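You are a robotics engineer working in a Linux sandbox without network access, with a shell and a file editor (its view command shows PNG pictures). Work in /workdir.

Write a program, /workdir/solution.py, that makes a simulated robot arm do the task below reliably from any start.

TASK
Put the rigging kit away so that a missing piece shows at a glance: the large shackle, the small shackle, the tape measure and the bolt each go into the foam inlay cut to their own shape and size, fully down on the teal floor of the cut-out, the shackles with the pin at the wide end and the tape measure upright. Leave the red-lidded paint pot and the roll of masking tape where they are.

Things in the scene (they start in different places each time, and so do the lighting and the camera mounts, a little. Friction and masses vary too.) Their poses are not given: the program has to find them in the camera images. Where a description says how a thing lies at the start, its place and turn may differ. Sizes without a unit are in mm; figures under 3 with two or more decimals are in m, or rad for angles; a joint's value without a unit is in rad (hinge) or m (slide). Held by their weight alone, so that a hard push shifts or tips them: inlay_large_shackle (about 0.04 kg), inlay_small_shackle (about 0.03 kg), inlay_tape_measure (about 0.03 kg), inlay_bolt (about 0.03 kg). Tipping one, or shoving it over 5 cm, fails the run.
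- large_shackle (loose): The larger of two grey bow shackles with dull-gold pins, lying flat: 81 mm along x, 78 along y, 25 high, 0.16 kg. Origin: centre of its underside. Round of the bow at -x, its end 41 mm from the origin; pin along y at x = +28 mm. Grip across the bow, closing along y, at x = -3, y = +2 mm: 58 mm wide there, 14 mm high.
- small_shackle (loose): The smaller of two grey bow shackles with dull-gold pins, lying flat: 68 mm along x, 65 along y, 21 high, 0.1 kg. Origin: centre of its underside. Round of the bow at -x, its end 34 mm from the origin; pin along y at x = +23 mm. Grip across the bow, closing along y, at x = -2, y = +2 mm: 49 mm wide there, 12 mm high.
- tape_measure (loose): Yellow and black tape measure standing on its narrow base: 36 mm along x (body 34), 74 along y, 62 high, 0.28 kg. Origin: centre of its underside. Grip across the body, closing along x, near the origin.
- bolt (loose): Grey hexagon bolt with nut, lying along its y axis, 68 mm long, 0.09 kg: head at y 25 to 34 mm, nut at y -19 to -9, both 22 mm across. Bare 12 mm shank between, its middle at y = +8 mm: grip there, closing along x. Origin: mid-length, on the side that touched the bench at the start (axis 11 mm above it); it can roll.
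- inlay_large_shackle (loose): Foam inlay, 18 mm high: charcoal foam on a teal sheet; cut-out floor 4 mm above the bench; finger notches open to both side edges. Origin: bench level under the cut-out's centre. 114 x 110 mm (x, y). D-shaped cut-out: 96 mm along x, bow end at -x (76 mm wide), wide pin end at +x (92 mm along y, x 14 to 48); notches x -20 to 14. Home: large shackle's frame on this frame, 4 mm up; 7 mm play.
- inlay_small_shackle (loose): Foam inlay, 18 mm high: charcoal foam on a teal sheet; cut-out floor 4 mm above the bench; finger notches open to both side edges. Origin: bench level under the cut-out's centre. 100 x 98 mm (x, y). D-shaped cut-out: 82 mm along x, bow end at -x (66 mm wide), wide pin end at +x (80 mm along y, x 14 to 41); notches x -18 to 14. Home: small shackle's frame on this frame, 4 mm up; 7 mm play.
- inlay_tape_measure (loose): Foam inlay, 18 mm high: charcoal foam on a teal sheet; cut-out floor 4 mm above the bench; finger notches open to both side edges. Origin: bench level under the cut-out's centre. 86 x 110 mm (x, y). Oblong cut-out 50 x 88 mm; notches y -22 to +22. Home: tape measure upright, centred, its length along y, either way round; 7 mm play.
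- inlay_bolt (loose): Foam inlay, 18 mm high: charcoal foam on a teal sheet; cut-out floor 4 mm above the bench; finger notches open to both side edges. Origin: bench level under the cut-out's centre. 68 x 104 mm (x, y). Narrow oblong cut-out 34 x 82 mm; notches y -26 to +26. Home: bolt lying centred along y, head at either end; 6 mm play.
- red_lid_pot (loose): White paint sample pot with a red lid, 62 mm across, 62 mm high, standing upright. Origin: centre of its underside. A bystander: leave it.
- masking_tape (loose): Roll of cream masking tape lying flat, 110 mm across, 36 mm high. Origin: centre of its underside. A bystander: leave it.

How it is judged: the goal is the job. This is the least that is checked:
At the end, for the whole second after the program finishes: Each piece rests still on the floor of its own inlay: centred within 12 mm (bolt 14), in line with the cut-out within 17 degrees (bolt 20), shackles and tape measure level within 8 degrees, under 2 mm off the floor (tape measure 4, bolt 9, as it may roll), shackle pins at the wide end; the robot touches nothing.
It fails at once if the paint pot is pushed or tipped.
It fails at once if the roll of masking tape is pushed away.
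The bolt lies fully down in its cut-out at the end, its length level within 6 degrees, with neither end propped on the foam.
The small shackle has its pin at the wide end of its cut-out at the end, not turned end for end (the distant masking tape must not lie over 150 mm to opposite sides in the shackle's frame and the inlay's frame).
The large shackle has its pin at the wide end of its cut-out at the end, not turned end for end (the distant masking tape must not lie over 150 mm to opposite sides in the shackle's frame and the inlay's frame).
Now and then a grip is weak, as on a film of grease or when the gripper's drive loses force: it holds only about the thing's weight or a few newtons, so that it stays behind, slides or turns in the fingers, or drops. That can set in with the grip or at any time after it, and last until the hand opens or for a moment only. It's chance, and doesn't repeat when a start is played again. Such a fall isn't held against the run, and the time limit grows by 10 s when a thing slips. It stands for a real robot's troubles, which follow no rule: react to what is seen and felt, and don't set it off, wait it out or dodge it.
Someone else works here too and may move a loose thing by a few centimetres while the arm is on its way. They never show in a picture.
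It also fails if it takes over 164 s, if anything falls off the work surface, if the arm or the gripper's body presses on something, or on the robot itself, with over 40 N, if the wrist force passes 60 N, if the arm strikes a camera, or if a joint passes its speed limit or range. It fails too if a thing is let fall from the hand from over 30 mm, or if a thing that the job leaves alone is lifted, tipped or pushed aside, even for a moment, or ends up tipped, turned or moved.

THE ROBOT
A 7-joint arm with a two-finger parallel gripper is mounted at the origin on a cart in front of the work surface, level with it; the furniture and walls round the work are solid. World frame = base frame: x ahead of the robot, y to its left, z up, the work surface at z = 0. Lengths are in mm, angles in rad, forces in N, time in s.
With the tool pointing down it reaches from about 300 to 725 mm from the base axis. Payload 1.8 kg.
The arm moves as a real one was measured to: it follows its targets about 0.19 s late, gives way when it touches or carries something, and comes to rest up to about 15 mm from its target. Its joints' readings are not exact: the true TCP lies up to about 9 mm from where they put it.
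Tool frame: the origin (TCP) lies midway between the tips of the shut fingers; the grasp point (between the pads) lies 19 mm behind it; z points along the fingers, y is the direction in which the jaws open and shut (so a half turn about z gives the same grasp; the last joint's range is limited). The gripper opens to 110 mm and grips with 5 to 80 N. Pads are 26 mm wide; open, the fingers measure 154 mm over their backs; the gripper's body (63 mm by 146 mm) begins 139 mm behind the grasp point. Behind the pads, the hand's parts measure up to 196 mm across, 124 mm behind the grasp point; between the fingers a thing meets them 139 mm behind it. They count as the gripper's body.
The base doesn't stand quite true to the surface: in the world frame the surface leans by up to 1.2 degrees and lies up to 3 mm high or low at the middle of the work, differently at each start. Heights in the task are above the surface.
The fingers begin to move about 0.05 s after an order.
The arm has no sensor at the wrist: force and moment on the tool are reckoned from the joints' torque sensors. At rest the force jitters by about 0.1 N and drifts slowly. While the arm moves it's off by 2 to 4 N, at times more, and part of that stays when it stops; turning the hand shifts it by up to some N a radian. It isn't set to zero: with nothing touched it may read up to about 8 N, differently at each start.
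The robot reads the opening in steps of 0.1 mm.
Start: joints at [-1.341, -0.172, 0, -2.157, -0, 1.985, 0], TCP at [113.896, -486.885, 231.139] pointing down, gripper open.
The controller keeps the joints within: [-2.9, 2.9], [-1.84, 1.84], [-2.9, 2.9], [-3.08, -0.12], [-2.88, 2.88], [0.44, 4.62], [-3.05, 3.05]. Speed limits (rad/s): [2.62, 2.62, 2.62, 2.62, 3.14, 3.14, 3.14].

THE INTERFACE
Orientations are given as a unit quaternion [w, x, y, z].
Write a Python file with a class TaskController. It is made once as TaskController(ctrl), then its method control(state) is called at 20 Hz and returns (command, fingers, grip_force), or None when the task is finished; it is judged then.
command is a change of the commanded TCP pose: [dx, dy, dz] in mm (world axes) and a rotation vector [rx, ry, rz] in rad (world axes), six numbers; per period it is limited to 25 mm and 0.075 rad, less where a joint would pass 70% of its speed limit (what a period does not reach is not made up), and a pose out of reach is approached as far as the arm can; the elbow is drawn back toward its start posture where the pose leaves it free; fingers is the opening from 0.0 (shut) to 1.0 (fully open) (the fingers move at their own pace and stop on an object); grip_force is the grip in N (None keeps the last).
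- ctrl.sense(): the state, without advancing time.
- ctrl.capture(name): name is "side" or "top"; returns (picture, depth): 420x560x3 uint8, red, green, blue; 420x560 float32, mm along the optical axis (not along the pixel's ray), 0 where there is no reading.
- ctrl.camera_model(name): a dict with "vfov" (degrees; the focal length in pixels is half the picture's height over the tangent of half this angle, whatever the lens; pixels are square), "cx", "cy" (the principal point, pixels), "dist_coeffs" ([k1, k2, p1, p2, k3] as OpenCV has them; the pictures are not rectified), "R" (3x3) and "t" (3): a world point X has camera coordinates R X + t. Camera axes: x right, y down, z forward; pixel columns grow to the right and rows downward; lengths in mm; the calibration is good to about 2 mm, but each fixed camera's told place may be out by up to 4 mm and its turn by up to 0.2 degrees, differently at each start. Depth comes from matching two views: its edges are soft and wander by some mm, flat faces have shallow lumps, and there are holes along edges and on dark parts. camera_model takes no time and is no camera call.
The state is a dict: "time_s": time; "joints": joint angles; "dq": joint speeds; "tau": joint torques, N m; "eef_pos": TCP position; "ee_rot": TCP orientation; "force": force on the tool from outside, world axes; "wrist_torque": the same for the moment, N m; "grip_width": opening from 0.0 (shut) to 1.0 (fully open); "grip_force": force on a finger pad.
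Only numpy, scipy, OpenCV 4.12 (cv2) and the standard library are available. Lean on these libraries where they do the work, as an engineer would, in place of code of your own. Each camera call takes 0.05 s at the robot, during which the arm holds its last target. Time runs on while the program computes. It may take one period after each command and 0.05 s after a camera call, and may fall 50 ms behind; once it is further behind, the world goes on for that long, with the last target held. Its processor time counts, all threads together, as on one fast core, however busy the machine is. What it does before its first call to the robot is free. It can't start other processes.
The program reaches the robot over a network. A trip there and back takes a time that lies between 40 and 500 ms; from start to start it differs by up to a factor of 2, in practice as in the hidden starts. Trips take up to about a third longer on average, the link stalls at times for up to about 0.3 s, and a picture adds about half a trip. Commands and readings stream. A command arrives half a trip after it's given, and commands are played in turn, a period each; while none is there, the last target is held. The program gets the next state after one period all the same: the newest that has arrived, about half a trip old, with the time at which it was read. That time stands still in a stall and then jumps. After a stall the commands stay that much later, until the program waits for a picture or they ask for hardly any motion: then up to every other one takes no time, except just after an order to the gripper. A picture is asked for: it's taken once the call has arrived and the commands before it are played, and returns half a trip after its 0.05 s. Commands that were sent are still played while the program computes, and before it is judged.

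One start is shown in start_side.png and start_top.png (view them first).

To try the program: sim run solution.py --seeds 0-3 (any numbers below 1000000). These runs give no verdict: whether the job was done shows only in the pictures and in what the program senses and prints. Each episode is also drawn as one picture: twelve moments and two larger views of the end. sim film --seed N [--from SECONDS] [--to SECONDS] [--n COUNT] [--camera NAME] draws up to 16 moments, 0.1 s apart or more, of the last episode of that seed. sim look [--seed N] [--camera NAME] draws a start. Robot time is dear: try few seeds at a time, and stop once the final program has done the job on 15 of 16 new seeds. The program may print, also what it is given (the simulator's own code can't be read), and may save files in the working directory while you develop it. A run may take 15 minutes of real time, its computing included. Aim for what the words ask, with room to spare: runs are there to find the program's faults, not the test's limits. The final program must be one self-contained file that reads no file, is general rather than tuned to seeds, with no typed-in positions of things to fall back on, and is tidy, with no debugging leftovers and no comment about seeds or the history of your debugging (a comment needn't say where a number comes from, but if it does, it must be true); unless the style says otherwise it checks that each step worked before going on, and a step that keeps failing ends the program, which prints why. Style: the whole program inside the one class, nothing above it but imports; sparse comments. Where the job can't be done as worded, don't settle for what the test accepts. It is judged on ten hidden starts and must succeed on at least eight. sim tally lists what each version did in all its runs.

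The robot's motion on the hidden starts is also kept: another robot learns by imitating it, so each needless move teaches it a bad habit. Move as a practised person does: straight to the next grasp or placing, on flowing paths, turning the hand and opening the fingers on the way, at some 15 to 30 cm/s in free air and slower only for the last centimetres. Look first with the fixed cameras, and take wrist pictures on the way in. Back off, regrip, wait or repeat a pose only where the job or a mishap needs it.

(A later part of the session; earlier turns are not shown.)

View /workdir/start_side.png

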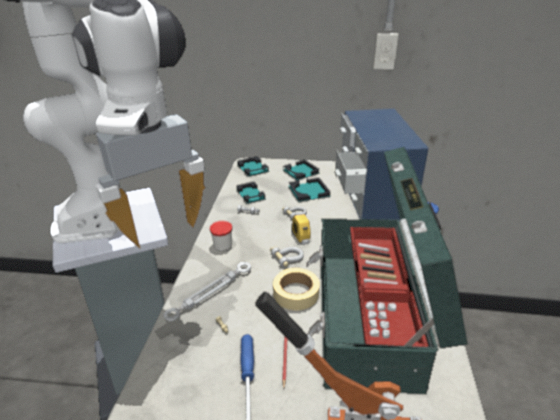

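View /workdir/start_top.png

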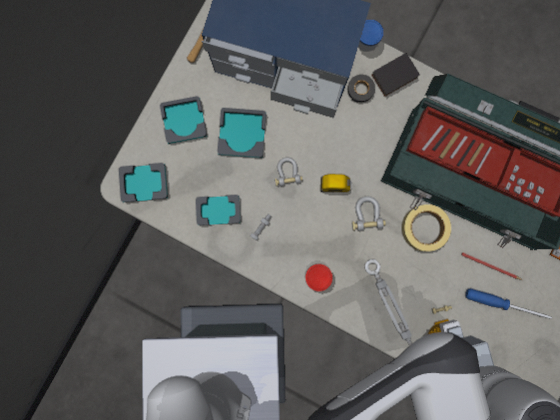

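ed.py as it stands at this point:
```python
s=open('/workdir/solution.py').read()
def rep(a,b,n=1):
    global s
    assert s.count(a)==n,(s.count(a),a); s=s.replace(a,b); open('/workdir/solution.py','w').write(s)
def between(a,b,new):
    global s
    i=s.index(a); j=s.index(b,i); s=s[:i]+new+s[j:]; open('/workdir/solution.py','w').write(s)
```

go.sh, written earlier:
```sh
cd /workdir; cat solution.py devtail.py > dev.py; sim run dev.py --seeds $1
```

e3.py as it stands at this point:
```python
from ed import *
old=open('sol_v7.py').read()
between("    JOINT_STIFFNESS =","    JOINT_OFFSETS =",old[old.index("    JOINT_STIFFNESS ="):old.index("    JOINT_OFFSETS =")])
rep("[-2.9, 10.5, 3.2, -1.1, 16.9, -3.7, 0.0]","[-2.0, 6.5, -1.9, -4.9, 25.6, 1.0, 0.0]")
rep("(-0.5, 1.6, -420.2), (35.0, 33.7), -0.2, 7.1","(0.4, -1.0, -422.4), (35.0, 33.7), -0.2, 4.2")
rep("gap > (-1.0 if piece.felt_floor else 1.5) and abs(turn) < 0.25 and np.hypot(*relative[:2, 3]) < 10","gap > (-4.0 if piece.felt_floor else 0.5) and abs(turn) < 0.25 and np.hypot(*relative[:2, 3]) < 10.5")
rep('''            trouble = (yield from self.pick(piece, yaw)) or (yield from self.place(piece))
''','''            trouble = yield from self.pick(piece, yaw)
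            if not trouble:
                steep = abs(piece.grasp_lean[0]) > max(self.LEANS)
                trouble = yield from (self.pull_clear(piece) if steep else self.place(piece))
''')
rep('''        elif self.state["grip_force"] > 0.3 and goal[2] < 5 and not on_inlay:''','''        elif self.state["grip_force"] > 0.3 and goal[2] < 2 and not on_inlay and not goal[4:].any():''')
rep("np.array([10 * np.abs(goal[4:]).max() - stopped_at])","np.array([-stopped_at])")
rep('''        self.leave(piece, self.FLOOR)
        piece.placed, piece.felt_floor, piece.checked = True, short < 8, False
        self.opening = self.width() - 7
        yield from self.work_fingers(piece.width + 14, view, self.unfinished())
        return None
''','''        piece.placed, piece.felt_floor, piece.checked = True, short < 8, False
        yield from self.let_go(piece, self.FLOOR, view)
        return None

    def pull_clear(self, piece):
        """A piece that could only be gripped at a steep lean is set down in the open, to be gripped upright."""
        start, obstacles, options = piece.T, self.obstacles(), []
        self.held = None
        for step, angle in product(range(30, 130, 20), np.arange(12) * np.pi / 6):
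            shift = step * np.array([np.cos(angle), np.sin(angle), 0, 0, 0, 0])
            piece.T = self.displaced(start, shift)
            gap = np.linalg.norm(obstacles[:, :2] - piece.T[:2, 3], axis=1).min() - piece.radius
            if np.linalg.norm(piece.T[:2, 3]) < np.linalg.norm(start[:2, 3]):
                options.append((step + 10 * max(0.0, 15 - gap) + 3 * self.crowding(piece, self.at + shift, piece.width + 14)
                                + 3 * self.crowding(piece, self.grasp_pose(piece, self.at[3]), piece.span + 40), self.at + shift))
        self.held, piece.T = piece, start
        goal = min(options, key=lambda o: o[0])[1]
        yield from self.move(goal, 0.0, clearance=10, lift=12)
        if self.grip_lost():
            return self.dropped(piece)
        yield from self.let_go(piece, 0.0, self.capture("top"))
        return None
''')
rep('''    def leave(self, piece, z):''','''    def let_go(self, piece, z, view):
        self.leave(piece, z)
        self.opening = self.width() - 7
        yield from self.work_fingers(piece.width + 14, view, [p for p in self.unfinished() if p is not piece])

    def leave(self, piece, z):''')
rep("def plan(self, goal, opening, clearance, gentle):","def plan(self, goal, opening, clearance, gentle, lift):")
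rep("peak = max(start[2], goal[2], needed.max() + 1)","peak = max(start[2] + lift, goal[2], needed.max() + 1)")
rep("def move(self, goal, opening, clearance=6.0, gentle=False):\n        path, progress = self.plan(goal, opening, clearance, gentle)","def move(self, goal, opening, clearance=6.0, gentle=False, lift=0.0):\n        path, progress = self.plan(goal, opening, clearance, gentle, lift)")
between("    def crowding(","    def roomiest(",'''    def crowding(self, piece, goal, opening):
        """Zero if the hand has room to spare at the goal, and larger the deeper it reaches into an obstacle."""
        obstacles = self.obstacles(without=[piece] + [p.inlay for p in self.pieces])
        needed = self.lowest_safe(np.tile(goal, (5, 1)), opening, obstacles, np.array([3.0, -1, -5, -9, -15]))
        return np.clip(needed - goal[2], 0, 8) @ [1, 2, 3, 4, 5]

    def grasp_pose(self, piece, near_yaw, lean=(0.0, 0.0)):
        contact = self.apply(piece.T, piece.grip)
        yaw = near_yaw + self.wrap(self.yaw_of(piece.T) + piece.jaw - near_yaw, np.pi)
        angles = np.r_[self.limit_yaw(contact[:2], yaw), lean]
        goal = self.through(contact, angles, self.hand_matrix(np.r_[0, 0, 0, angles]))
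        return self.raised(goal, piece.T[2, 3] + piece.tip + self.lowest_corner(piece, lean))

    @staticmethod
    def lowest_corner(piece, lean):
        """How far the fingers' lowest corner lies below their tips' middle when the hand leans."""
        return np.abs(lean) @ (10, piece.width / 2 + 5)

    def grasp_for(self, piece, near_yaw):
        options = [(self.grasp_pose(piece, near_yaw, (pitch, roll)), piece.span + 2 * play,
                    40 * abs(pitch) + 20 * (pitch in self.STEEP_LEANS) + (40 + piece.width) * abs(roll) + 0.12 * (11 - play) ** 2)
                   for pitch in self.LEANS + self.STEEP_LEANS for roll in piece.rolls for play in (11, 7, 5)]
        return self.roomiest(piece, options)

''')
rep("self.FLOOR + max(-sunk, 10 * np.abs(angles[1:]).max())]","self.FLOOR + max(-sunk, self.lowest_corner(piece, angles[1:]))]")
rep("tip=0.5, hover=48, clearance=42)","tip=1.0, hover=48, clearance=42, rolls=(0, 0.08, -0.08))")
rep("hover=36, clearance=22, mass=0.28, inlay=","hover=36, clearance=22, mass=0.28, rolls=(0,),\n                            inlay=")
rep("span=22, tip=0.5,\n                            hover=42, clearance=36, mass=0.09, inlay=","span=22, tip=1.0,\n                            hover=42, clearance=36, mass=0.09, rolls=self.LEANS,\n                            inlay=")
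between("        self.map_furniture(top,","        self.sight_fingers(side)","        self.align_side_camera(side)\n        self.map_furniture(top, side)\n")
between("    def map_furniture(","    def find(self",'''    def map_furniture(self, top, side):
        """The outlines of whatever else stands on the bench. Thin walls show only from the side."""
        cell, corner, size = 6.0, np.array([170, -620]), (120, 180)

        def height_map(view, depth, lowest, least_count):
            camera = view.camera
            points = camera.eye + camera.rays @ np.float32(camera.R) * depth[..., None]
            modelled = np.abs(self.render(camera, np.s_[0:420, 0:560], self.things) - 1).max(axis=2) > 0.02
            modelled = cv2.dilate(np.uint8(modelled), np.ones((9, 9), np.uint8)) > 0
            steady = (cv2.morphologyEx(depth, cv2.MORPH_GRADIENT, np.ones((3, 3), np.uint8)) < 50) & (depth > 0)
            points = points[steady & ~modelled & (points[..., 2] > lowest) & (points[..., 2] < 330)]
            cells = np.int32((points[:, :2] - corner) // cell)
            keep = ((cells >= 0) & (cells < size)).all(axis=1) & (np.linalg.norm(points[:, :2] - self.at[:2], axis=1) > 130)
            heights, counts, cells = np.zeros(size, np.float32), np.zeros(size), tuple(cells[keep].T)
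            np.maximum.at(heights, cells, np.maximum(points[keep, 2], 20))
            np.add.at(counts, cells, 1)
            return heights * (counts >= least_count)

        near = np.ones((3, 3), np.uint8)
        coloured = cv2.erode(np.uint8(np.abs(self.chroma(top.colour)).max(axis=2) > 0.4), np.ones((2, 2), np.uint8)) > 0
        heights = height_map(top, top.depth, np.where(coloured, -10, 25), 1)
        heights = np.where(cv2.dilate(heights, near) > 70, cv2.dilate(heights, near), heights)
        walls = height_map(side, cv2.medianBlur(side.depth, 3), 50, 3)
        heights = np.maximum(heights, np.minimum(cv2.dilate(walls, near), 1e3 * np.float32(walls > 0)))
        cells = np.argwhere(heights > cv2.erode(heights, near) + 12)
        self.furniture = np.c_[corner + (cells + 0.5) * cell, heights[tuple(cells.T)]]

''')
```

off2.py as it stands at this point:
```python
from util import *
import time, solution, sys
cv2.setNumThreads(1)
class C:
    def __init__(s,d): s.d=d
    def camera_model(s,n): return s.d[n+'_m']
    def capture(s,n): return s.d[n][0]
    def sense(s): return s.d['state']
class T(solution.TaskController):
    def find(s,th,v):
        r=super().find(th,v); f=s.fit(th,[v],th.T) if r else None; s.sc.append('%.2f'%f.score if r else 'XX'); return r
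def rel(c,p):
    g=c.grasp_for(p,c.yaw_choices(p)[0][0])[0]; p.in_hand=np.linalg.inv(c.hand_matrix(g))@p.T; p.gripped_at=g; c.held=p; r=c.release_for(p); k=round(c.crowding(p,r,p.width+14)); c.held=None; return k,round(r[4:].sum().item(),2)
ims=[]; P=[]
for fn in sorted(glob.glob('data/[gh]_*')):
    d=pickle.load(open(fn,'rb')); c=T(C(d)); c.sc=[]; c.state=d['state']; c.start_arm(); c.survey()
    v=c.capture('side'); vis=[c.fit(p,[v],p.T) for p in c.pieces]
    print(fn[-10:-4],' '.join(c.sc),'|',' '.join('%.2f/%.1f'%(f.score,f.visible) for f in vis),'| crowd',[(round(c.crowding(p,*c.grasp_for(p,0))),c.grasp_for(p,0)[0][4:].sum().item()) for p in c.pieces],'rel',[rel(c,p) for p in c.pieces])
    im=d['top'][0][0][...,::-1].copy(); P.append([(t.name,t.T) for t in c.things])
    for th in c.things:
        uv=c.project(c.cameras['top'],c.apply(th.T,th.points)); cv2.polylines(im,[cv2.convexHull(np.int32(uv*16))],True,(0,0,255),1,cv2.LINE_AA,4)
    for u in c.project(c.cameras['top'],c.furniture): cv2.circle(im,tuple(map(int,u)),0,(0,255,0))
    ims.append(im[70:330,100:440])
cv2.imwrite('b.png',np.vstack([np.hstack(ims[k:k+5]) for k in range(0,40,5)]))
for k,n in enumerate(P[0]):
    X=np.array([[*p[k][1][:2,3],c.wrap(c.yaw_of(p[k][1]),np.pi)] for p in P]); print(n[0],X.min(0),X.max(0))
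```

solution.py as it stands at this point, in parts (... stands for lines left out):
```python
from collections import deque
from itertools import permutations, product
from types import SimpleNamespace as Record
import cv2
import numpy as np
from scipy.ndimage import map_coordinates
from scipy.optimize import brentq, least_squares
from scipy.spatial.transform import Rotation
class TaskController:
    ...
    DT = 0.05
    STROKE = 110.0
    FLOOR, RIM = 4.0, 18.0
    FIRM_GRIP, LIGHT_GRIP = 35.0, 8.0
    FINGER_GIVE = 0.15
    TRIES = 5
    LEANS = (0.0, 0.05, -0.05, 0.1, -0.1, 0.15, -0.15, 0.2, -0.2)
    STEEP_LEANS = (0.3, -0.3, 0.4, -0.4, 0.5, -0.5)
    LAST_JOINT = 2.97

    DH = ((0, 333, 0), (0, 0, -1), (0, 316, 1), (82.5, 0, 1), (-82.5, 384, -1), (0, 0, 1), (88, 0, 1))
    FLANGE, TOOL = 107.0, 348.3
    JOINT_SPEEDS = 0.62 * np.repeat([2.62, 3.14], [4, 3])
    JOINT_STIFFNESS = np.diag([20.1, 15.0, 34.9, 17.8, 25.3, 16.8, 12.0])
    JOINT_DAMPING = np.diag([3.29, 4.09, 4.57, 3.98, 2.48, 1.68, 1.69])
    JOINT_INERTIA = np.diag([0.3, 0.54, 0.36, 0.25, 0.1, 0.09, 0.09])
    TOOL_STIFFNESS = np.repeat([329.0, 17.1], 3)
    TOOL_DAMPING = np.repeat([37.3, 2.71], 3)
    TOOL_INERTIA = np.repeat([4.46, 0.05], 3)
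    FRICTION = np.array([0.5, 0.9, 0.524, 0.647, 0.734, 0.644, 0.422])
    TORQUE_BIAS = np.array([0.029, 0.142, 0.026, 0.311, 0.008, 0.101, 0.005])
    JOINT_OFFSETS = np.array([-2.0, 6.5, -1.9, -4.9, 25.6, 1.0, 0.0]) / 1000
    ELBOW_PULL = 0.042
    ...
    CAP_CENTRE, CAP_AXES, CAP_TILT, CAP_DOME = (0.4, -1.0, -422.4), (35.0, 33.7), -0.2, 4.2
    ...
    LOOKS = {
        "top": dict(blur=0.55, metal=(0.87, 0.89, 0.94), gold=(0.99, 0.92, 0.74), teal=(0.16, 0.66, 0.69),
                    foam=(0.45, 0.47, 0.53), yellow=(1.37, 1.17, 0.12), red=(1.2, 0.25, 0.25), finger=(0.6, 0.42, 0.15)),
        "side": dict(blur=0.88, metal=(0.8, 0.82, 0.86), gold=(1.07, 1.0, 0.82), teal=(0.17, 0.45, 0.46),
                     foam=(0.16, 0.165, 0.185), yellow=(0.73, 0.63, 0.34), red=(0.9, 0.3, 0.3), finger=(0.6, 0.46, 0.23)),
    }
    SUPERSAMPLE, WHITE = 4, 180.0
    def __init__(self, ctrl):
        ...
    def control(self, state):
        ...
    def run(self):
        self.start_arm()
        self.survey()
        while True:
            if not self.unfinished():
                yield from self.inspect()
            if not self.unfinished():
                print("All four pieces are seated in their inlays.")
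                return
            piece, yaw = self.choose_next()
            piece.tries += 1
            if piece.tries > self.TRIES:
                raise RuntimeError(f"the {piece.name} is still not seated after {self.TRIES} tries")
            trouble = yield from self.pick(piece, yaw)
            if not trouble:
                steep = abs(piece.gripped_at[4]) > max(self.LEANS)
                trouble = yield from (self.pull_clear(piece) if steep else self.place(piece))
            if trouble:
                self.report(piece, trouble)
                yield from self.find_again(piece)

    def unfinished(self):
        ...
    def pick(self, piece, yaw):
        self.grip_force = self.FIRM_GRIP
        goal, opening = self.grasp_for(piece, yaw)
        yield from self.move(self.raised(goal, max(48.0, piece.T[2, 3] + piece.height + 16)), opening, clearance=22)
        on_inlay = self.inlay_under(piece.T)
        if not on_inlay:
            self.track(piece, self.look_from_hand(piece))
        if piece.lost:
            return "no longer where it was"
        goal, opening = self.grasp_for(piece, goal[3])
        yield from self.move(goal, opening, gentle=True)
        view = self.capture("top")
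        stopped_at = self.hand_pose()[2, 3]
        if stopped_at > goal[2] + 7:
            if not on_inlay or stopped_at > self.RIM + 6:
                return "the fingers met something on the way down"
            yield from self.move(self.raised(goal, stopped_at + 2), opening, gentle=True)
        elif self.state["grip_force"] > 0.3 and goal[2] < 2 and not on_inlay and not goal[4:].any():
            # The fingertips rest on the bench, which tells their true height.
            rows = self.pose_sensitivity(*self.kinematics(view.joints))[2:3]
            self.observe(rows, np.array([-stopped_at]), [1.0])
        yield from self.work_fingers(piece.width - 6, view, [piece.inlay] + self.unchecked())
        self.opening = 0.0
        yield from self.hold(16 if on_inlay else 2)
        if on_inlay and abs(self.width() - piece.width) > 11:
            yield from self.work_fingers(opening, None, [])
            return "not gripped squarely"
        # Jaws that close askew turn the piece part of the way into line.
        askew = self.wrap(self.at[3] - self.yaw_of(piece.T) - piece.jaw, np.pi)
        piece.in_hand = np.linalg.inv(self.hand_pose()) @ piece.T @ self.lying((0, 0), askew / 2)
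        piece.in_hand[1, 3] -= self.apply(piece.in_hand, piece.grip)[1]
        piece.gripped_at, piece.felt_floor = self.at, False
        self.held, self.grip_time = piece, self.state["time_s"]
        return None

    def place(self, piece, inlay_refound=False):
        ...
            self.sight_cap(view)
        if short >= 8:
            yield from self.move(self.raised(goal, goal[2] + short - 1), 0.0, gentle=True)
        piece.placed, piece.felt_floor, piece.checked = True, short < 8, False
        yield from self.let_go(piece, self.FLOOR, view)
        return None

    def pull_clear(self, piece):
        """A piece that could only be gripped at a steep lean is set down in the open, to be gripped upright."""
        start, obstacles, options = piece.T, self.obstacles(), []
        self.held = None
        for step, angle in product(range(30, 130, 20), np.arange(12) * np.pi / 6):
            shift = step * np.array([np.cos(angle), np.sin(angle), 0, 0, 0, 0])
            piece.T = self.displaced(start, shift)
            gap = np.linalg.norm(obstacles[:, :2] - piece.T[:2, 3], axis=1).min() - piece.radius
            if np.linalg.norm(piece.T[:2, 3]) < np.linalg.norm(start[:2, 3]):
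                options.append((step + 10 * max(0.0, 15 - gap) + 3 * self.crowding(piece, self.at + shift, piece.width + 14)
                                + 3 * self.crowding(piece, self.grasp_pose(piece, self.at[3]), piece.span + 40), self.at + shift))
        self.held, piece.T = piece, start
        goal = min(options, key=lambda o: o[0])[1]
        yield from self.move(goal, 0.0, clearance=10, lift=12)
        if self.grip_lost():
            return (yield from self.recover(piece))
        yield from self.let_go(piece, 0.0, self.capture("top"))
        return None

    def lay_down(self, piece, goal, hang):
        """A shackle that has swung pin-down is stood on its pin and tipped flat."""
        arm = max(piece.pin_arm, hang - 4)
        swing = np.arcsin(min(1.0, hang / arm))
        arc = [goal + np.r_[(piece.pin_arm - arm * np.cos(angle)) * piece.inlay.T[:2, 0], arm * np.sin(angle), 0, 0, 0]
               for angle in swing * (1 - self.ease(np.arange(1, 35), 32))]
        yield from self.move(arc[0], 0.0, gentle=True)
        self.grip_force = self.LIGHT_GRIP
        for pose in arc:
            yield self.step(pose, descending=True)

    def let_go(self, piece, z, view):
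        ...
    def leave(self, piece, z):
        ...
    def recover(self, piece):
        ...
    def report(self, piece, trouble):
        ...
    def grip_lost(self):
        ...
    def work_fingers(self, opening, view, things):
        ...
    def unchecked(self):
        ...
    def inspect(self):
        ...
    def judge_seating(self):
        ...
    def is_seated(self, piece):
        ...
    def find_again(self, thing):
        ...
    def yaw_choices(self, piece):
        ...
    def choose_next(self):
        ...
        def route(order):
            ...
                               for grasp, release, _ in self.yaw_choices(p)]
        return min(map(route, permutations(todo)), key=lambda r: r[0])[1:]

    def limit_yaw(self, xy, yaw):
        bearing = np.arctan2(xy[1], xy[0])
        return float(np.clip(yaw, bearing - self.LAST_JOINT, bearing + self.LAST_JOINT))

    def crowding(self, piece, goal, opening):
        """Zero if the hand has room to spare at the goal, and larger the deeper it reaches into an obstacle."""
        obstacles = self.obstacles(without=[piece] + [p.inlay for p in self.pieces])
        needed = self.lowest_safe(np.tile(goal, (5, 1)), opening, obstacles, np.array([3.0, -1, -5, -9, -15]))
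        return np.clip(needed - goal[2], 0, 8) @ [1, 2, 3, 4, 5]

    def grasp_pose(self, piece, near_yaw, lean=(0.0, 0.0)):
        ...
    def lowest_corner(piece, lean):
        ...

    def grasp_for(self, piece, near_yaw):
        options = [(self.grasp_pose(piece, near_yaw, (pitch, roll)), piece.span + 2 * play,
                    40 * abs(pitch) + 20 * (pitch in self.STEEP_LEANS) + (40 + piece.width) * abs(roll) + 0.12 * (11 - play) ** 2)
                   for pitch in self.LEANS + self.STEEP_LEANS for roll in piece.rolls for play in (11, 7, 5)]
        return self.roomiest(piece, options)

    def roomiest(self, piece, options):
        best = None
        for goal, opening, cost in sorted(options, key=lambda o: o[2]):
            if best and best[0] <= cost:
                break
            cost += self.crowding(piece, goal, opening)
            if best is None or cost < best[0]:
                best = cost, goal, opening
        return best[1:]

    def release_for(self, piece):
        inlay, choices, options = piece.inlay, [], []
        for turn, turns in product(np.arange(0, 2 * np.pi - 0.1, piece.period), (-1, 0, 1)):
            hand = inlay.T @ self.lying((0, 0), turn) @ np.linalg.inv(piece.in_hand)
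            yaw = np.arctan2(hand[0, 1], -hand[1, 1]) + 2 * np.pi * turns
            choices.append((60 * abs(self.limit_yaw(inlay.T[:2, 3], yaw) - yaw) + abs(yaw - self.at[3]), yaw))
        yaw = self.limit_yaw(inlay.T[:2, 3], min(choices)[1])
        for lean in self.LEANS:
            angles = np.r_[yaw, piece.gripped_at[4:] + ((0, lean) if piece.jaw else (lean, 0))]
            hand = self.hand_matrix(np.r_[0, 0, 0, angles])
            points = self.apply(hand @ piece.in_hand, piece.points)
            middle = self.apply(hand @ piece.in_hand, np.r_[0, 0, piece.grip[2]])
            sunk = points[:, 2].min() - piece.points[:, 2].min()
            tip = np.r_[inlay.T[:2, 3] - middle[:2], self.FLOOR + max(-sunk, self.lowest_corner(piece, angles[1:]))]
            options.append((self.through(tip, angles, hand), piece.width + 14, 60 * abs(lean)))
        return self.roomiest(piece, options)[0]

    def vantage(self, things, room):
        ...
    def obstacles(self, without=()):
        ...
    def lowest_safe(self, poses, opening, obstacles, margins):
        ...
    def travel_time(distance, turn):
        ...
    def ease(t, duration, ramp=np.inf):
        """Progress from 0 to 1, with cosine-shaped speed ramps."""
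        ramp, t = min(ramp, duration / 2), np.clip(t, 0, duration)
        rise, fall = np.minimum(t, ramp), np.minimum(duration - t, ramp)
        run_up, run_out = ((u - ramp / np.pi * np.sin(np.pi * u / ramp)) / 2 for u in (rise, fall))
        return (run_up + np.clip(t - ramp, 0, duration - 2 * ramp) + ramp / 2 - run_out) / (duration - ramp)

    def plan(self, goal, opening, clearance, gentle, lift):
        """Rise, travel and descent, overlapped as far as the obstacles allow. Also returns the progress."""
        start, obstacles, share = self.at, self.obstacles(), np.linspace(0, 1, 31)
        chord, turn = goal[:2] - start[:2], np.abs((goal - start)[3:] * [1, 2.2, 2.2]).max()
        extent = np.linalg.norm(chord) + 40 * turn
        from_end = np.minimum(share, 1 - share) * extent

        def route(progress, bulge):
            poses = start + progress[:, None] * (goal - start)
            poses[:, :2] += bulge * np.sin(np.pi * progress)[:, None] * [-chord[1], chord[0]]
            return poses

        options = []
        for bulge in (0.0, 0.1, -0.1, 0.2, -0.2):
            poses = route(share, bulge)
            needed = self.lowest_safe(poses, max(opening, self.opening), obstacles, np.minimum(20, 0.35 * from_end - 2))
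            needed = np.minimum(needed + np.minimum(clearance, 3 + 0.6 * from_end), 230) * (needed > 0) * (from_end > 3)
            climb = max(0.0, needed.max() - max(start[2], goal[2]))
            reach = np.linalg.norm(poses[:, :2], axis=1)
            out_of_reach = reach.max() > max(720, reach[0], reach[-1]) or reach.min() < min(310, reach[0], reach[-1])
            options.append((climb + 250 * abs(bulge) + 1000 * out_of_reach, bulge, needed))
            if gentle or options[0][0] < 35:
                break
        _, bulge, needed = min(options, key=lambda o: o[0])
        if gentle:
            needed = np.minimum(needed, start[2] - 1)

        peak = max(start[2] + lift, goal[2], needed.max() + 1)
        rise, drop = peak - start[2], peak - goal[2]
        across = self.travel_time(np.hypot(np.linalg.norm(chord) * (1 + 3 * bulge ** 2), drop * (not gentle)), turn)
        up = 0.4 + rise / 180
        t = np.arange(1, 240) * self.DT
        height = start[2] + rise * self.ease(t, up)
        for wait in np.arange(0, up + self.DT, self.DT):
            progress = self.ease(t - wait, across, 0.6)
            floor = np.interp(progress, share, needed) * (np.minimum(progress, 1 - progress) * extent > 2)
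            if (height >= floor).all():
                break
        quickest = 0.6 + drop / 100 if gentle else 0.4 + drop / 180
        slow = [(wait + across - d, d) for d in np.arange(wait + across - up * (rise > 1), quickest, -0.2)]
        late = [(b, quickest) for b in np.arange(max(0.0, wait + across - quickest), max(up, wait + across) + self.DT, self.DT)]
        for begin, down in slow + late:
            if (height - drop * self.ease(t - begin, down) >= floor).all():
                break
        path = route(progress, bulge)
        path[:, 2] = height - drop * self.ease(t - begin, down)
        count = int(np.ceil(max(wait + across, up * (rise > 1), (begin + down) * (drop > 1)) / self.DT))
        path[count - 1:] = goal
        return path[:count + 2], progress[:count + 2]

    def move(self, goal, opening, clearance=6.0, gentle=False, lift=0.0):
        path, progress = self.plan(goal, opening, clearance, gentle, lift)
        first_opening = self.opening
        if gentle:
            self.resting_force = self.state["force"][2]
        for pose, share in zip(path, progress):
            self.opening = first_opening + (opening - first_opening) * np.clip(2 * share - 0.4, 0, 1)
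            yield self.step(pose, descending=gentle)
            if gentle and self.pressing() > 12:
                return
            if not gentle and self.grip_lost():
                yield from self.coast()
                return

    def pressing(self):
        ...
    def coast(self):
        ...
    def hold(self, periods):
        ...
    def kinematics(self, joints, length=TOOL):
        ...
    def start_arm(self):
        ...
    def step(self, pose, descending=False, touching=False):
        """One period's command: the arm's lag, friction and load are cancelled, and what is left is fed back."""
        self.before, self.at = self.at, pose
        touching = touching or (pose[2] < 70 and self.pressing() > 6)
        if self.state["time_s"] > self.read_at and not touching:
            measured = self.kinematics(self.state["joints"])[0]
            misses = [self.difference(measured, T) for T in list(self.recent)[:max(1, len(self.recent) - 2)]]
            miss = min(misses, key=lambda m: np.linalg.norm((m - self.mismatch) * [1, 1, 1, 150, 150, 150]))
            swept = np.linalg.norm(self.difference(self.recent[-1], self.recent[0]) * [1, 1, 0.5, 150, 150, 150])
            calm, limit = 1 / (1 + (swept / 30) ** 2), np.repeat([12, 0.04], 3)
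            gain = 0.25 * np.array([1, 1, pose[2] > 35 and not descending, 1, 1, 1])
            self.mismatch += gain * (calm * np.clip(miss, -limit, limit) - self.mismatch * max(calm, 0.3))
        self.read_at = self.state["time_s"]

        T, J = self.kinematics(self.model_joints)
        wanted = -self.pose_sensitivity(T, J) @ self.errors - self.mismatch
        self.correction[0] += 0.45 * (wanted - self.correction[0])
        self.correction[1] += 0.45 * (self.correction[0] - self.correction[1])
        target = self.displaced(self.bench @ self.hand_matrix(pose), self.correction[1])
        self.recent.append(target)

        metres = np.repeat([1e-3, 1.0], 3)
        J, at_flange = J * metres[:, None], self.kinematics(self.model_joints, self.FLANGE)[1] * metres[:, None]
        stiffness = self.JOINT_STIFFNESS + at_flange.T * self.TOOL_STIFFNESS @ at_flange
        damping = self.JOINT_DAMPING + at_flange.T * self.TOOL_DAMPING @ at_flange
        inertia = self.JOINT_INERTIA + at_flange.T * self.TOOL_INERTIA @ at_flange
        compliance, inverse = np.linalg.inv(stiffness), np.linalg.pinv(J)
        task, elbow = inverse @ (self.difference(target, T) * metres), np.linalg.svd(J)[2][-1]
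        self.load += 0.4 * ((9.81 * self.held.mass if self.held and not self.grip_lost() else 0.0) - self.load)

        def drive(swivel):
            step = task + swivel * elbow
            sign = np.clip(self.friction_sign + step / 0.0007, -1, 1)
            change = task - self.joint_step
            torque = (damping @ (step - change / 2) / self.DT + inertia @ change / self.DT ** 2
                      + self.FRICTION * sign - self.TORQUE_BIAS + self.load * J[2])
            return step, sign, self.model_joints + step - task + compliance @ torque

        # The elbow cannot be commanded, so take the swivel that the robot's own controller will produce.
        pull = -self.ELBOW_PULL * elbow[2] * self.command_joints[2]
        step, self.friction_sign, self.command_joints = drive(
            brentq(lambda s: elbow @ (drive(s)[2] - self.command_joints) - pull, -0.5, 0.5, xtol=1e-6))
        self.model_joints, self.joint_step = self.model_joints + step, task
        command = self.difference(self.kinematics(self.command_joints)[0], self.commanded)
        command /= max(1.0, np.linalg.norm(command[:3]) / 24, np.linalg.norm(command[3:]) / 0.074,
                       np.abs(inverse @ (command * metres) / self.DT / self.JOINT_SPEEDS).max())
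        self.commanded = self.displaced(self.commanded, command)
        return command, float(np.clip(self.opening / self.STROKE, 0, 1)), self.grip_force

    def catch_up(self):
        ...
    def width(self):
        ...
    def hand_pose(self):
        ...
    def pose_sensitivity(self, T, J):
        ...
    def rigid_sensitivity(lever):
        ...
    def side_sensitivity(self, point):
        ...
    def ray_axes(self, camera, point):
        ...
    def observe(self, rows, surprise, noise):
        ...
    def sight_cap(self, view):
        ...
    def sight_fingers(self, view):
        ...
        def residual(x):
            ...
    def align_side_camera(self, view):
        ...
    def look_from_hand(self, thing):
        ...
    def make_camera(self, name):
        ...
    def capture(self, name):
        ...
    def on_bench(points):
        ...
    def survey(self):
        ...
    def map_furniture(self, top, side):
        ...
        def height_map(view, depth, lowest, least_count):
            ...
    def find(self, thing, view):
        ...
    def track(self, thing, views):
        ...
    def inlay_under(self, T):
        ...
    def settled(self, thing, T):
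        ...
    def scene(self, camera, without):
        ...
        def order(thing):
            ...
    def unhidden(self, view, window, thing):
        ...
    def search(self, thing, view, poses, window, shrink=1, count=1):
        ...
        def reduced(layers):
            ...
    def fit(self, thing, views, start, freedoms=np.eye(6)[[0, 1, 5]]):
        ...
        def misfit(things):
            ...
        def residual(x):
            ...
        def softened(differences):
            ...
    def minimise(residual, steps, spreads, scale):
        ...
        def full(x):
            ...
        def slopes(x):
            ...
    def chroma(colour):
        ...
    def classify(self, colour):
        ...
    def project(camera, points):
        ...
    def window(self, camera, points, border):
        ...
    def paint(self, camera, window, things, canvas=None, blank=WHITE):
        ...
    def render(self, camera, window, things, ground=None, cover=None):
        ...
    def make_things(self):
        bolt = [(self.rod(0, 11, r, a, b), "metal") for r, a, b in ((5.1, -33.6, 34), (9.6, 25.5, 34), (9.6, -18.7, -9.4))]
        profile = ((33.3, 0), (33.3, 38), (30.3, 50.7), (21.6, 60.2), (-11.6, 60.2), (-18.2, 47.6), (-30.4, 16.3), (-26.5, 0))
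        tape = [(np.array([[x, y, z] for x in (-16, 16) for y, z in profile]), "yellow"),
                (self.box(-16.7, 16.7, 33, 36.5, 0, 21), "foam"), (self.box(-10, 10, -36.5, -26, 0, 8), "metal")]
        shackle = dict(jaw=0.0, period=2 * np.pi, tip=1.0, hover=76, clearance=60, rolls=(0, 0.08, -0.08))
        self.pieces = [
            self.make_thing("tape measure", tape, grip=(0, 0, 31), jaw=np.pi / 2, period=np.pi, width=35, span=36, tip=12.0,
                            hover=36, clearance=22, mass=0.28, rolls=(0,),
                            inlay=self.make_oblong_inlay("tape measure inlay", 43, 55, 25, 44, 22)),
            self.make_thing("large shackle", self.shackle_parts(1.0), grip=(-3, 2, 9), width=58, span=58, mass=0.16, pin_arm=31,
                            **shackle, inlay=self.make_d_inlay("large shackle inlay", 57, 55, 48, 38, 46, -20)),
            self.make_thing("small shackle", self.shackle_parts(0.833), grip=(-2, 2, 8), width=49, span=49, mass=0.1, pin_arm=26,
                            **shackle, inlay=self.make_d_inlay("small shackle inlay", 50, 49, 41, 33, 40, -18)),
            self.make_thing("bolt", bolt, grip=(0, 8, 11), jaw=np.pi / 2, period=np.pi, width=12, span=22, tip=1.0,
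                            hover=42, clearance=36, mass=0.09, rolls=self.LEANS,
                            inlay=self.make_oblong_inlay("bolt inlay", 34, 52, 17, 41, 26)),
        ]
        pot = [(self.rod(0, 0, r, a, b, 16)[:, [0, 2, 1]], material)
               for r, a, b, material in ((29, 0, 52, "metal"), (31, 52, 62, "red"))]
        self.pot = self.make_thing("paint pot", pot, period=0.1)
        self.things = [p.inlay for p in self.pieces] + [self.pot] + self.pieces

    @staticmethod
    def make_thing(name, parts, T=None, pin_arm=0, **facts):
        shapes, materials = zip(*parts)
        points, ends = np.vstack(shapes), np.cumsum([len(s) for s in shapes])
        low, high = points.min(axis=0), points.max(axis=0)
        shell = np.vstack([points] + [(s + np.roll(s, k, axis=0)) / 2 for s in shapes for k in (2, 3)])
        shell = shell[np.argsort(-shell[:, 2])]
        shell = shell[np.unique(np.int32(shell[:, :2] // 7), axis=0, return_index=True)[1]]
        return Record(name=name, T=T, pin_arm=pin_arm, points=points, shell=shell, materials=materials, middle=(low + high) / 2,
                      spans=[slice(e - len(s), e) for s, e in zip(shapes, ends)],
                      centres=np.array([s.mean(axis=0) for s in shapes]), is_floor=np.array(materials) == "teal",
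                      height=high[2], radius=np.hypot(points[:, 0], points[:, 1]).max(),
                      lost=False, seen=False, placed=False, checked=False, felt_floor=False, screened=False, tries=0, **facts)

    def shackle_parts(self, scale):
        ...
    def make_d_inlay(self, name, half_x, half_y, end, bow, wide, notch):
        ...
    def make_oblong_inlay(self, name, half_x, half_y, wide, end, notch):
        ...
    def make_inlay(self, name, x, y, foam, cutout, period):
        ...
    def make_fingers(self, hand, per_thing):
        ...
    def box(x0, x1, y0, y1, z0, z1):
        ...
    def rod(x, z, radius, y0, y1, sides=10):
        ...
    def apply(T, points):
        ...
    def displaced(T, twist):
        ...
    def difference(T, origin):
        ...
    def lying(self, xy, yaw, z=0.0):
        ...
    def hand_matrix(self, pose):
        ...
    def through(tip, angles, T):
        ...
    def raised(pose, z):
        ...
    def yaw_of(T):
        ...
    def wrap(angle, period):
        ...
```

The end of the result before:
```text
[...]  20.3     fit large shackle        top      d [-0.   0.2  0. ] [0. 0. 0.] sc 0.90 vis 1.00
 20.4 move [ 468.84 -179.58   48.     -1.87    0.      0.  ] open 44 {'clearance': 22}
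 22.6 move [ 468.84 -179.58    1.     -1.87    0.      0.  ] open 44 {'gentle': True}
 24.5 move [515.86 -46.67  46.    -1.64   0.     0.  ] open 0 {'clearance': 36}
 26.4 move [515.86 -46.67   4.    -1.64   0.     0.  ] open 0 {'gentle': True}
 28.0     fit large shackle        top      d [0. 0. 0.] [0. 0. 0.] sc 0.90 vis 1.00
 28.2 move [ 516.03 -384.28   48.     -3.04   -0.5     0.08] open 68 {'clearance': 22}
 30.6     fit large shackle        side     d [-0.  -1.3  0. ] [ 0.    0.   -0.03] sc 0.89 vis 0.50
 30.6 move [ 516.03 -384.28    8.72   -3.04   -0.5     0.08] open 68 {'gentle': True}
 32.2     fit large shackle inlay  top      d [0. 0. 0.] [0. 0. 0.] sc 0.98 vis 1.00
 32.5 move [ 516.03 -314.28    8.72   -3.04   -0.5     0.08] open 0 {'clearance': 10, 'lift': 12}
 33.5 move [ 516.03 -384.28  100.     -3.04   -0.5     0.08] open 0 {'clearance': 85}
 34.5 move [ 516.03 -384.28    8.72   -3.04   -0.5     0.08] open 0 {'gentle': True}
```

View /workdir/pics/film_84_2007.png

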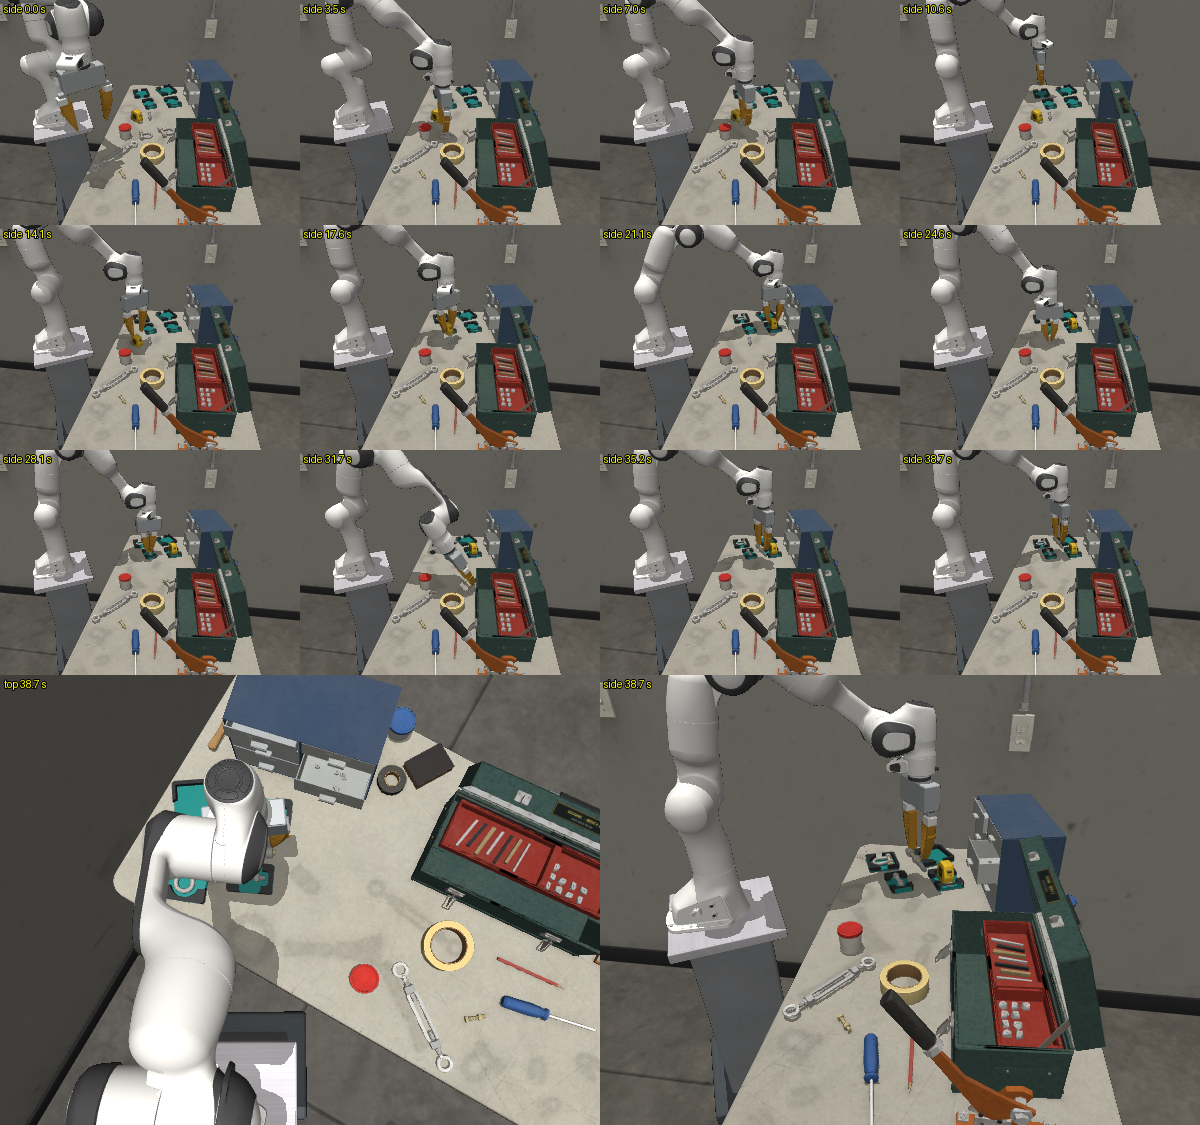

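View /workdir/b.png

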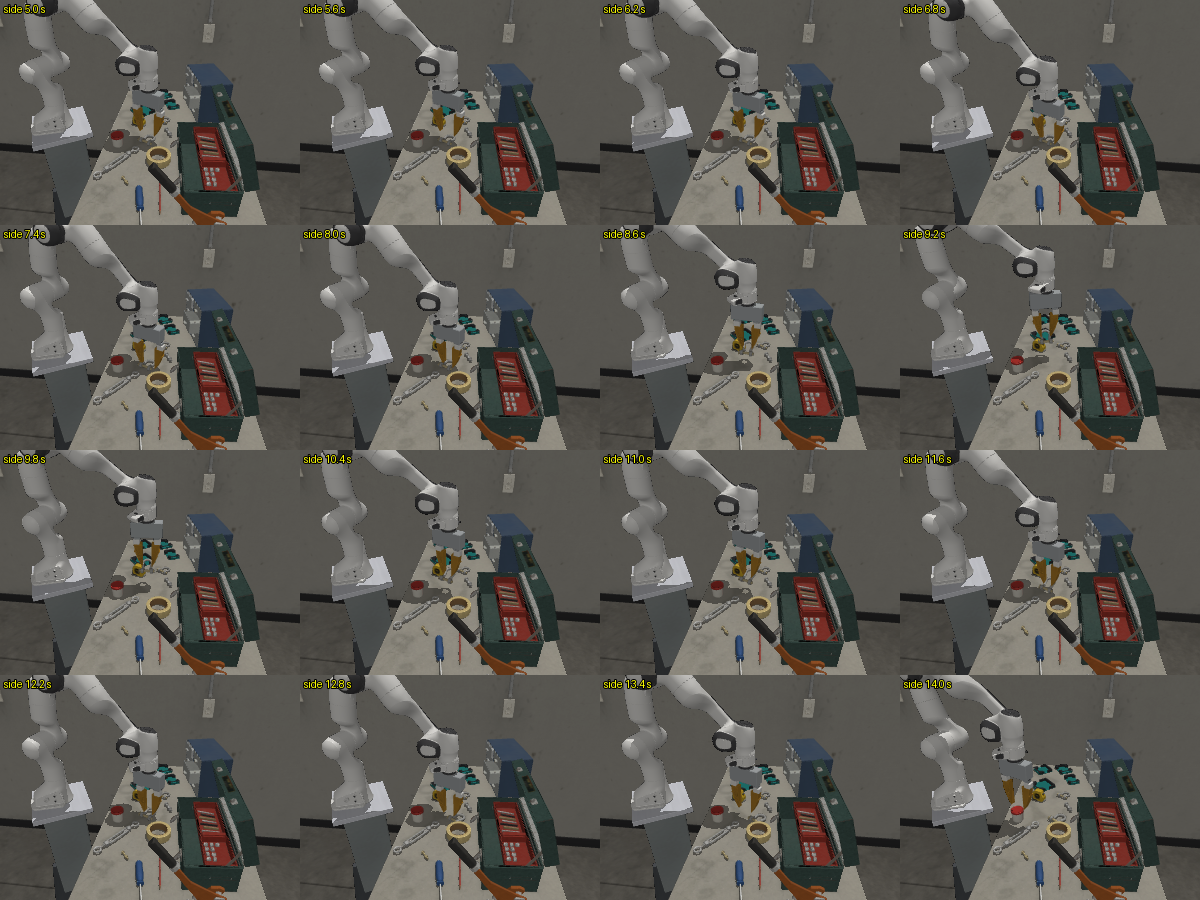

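```bash
cd /workdir && cat > e11.py <<'E'
from ed import *
rep("    STEEP_LEANS = (0.3, -0.3, 0.4, -0.4, 0.5, -0.5)\n","    TOO_CROWDED = 12\n")
rep('''            trouble = yield from self.pick(piece, yaw)
            if not trouble:
                steep = abs(piece.gripped_at[4]) > max(self.LEANS)
                trouble = yield from (self.pull_clear(piece) if steep else self.place(piece))
''','''            trouble = (yield from self.pick(piece, yaw)) or (yield from self.place(piece))
''')
between("        goal, opening = self.grasp_for(piece, yaw)\n","        yield from self.move(goal, opening, gentle=True)\n        view",'''        on_inlay = self.inlay_under(piece.T)
        most = self.TOO_CROWDED if piece.hole and not on_inlay else np.inf
        goal, opening, crowded = self.grasp_for(piece, yaw)
        if crowded <= most:
            hover = self.raised(goal, max(48.0, piece.T[2, 3] + piece.height + 16))
            yield from self.move(hover, opening, clearance=22)
            if not on_inlay:
                self.track(piece, self.look_from_hand(piece))
            if piece.lost:
                return "no longer where it was"
            goal, opening, crowded = self.grasp_for(piece, goal[3])
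        if crowded > most:
            return (yield from self.drag_clear(piece))
''')
between("    def pull_clear(","    def lay_down(",'''    def drag_clear(self, piece):
        """Hooks a hemmed-in shackle by its bow with shut fingers and slides it into the open."""
        hole, hooks = self.apply(piece.T, piece.hole), []
        leans = np.linspace(-0.2, 0.2, 5)
        for turn, pitch, roll in product(np.arange(-6, 7) * np.pi / 12, leans, leans):
            angles = np.r_[self.limit_yaw(hole[:2], self.at[3] + turn), pitch, roll]
            goal = self.through(hole, angles, self.hand_matrix(np.r_[0, 0, 0, angles]))
            askew = self.wrap(angles[0] - self.yaw_of(piece.T), np.pi)
            hooks.append((self.raised(goal, 2.5), 0.0, 30 * np.hypot(pitch, roll) + abs(askew) + 0.3 * abs(turn)))
        goal = self.roomiest(piece, hooks, margin=6)[0]
        yield from self.move(self.raised(goal, 48.0), 0.0, clearance=22)
        yield from self.move(goal, 0.0, gentle=True)
        self.sight_cap(self.capture("top"))
        if self.hand_pose()[2, 3] > goal[2] + 4:
            return "the fingers missed the bow"

        obstacles, shifts = self.obstacles(without=[piece]), []
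        room = np.where(obstacles[:, 2] > 70, 95.0, piece.radius + 25)
        for step, angle in product(range(40, 130, 20), np.arange(16) * np.pi / 8):
            shift = step * np.array([np.cos(angle), np.sin(angle)])
            way = hole[:2] + np.linspace(0.25, 1, 4)[:, None, None] * shift
            lacking = np.maximum(0, room - np.linalg.norm(obstacles[:, :2] - way, axis=2)).max(axis=1)
            if np.linalg.norm(way[-1]) < 680:
                shifts.append((step + lacking @ [2, 2, 2, 5], shift))
        shift = min(shifts, key=lambda s: s[0])[1]
        yield from self.move(goal + np.r_[shift, 0, 0, 0, 0], 0.0, gentle=True)
        yield from self.move(self.raised(self.at, 35.0), 0.0, gentle=True)
        piece.T = self.displaced(piece.T, np.r_[shift, 0, 0, 0, 0])
        return "hemmed in, so slid into the open"

''')
rep("def plan(self, goal, opening, clearance, gentle, lift):","def plan(self, goal, opening, clearance, gentle):")
rep("peak = max(start[2] + lift, goal[2],","peak = max(start[2], goal[2],")
rep("gentle=False, lift=0.0):\n        path, progress = self.plan(goal, opening, clearance, gentle, lift)","gentle=False):\n        path, progress = self.plan(goal, opening, clearance, gentle)")
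rep("    def crowding(self, piece, goal, opening):","    def crowding(self, piece, goal, opening, margin=3.0):")
rep("np.array([3.0, -1, -5, -9, -15]))","margin - np.array([0.0, 4, 8, 12, 18]))")
rep("40 * abs(pitch) + 20 * (pitch in self.STEEP_LEANS) + (40","40 * abs(pitch) + (40")
rep("for pitch in self.LEANS + self.STEEP_LEANS for roll","for pitch in self.LEANS for roll")
between("    def roomiest(","    def release_for(",'''    def roomiest(self, piece, options, margin=3.0):
        """Of (goal, opening, cost) options, the best goal and opening, and how crowded the hand is there."""
        best = None
        for goal, opening, cost in sorted(options, key=lambda o: o[2]):
            if best and best[0] <= cost:
                break
            crowded = self.crowding(piece, goal, opening, margin)
            if best is None or cost + crowded < best[0]:
                best = cost + crowded, goal, opening, crowded
        return best[1:]

''')
rep('''            hand = self.hand_matrix(np.r_[0, 0, 0, angles])
            points =''','''            if lean and np.hypot(*angles[1:]) > 0.26:
                continue
            hand = self.hand_matrix(np.r_[0, 0, 0, angles])
            points =''')
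rep('''        step, self.friction_sign, self.command_joints = drive(
            brentq(lambda s: elbow @ (drive(s)[2] - self.command_joints) - pull, -0.5, 0.5, xtol=1e-6))
''','''
        def excess(swivel):
            return elbow @ (drive(swivel)[2] - self.command_joints) - pull

        swivel = brentq(excess, -0.5, 0.5, xtol=1e-6) if excess(-0.5) * excess(0.5) < 0 else 0.0
        step, self.friction_sign, self.command_joints = drive(swivel)
''')
rep("pin_arm=31,\n                            **shackle, inlay=","pin_arm=31,\n                            hole=(-10.8, 2, 9), **shackle,\n                            inlay=")
rep("pin_arm=26,\n                            **shackle, inlay=","pin_arm=26,\n                            hole=(-9, 1.7, 7.5), **shackle,\n                            inlay=")
rep("T=None, pin_arm=0, **facts):","T=None, pin_arm=0, hole=None, **facts):")
rep("pin_arm=pin_arm, points=points, shell=shell, materials=materials, middle=(low + high) / 2,\n                      spans=","pin_arm=pin_arm, hole=hole, points=points, shell=shell, materials=materials,\n                      middle=(low + high) / 2, spans=")
E
python e11.py && sed -i 's/c.crowding(p,\*c.grasp_for(p,0))/c.grasp_for(p,0)[2]/' off2.py && export OMP_NUM_THREADS=1 && python off2.py 2>&1 | cut -c1-7,90-260 | grep -v "crowd \[(0, 0.0), (0, 0.0), (0, 0.0), (0, 0.0)\]"; bash go.sh 2007,37
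```

```text
601287  | crowd [(0, 0.0), (0, 0.0), (0, -0.2), (0, 0.0)] rel [(0, 0.0), (0, 0.0), (0, 0.2), (0, 0.0)]
928448  | crowd [(0, 0.0), (0, 0.0), (0, 0.0), (1, 0.05)] rel [(0, 0.0), (0, 0.0), (0, 0.0), (0, 0.05)]
742077  | crowd [(0, 0.0), (0, -0.05), (0, 0.0), (0, 0.0)] rel [(0, 0.0), (0, 0.05), (0, 0.0), (0, 0.0)]
281816  | crowd [(0, 0.0), (0, -0.1), (0, 0.0), (0, 0.0)] rel [(0, 0.0), (0, 0.1), (0, 0.0), (0, 0.0)]
605911  | crowd [(0, 0.0), (0, 0.0), (0, -0.22999999999999998), (0, 0.0)] rel [(0, 0.0), (0, 0.0), (0, -0.23), (0, 0.0)]
183892  | crowd [(0, 0.0), (0, 0.0), (0, -0.05), (0, -0.05)] rel [(0, 0.0), (0, 0.0), (0, 0.0), (0, 0.05)]
887873  | crowd [(0, 0.0), (0, 0.0), (0, 0.0), (0, -0.05)] rel [(0, 0.0), (0, 0.0), (0, 0.0), (0, -0.05)]
466496  | crowd [(0, 0.0), (0, 0.0), (0, -0.1), (0, 0.0)] rel [(0, 0.0), (0, 0.15), (0, 0.05), (0, 0.0)]
049192  | crowd [(0, 0.0), (0, 0.0), (24, -0.12000000000000001), (0, 0.0)] rel [(0, 0.0), (0, 0.0), (0, 0.03), (0, 0.0)]
041748  | crowd [(0, 0.0), (0, 0.0), (0, -0.05), (0, 0.0)] rel [(0, 0.05), (0, 0.0), (0, 0.1), (0, 0.0)]
tape me
large s
small s
bolt in
paint p
tape me
large s
small s
bolt [ 
seed 2007: ran (47.56 s, 2.12 s of it while the program computed)
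  peaks (forces smoothed over 0.04 s; joint_speed as a share of its limit): {'wrist_N': 4.96, 'joint_speed': 0.58}; upsets: ['large_shackle was moved 34 mm at 3.0 s']
  printed:
    SEAT small shackle True off [0.2 0.5] -2.2 deg
    SEAT tape measure True off [2.1 0.1] 1.1 deg
    33.6 s, large shackle: hemmed in, so slid into the open
    SEAT large shackle False off [-185.4 -328.1] -120.8 deg
    35.3 s, large shackle: not seated
    SEAT bolt True off [-6.6 -1.7] -0.7 deg
    SEAT large shackle True off [-0.4  0.2] 0.3 deg
    All four pieces are seated in their inlays.
    log 896520 errors [ 1.1  6.8 -3.3 -6.3 23.9  0.9 -0. ]
seed 37: ran (50.63 s, 1.32 s of it while the program computed)
  peaks (forces smoothed over 0.04 s; joint_speed as a share of its limit): {'wrist_N': 5.56, 'joint_speed': 0.59}
  printed:
    SEAT tape measure True off [0. 0.] 0.0 deg
    SEAT large shackle True off [ 1.5 -1.3] -0.9 deg
    35.1 s, small shackle: hemmed in, so slid into the open
    SEAT small shackle False off [  23.5 -456.4] 124.4 deg
    36.9 s, small shackle: not seated
    SEAT bolt True off [ 1.9 -0.8] 0.6 deg
    SEAT small shackle True off [ 2.  -0.1] 0.6 deg
    All four pieces are seated in their inlays.
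    log 527592 errors [-3.8  6.   2.2 -5.1 27.2 -2.4 -0. ]
seed 37 drawn, picture: /workdir/pics/film_87_37.png
seed 2007 drawn, picture: /workdir/pics/film_87_2007.png
2 run
```

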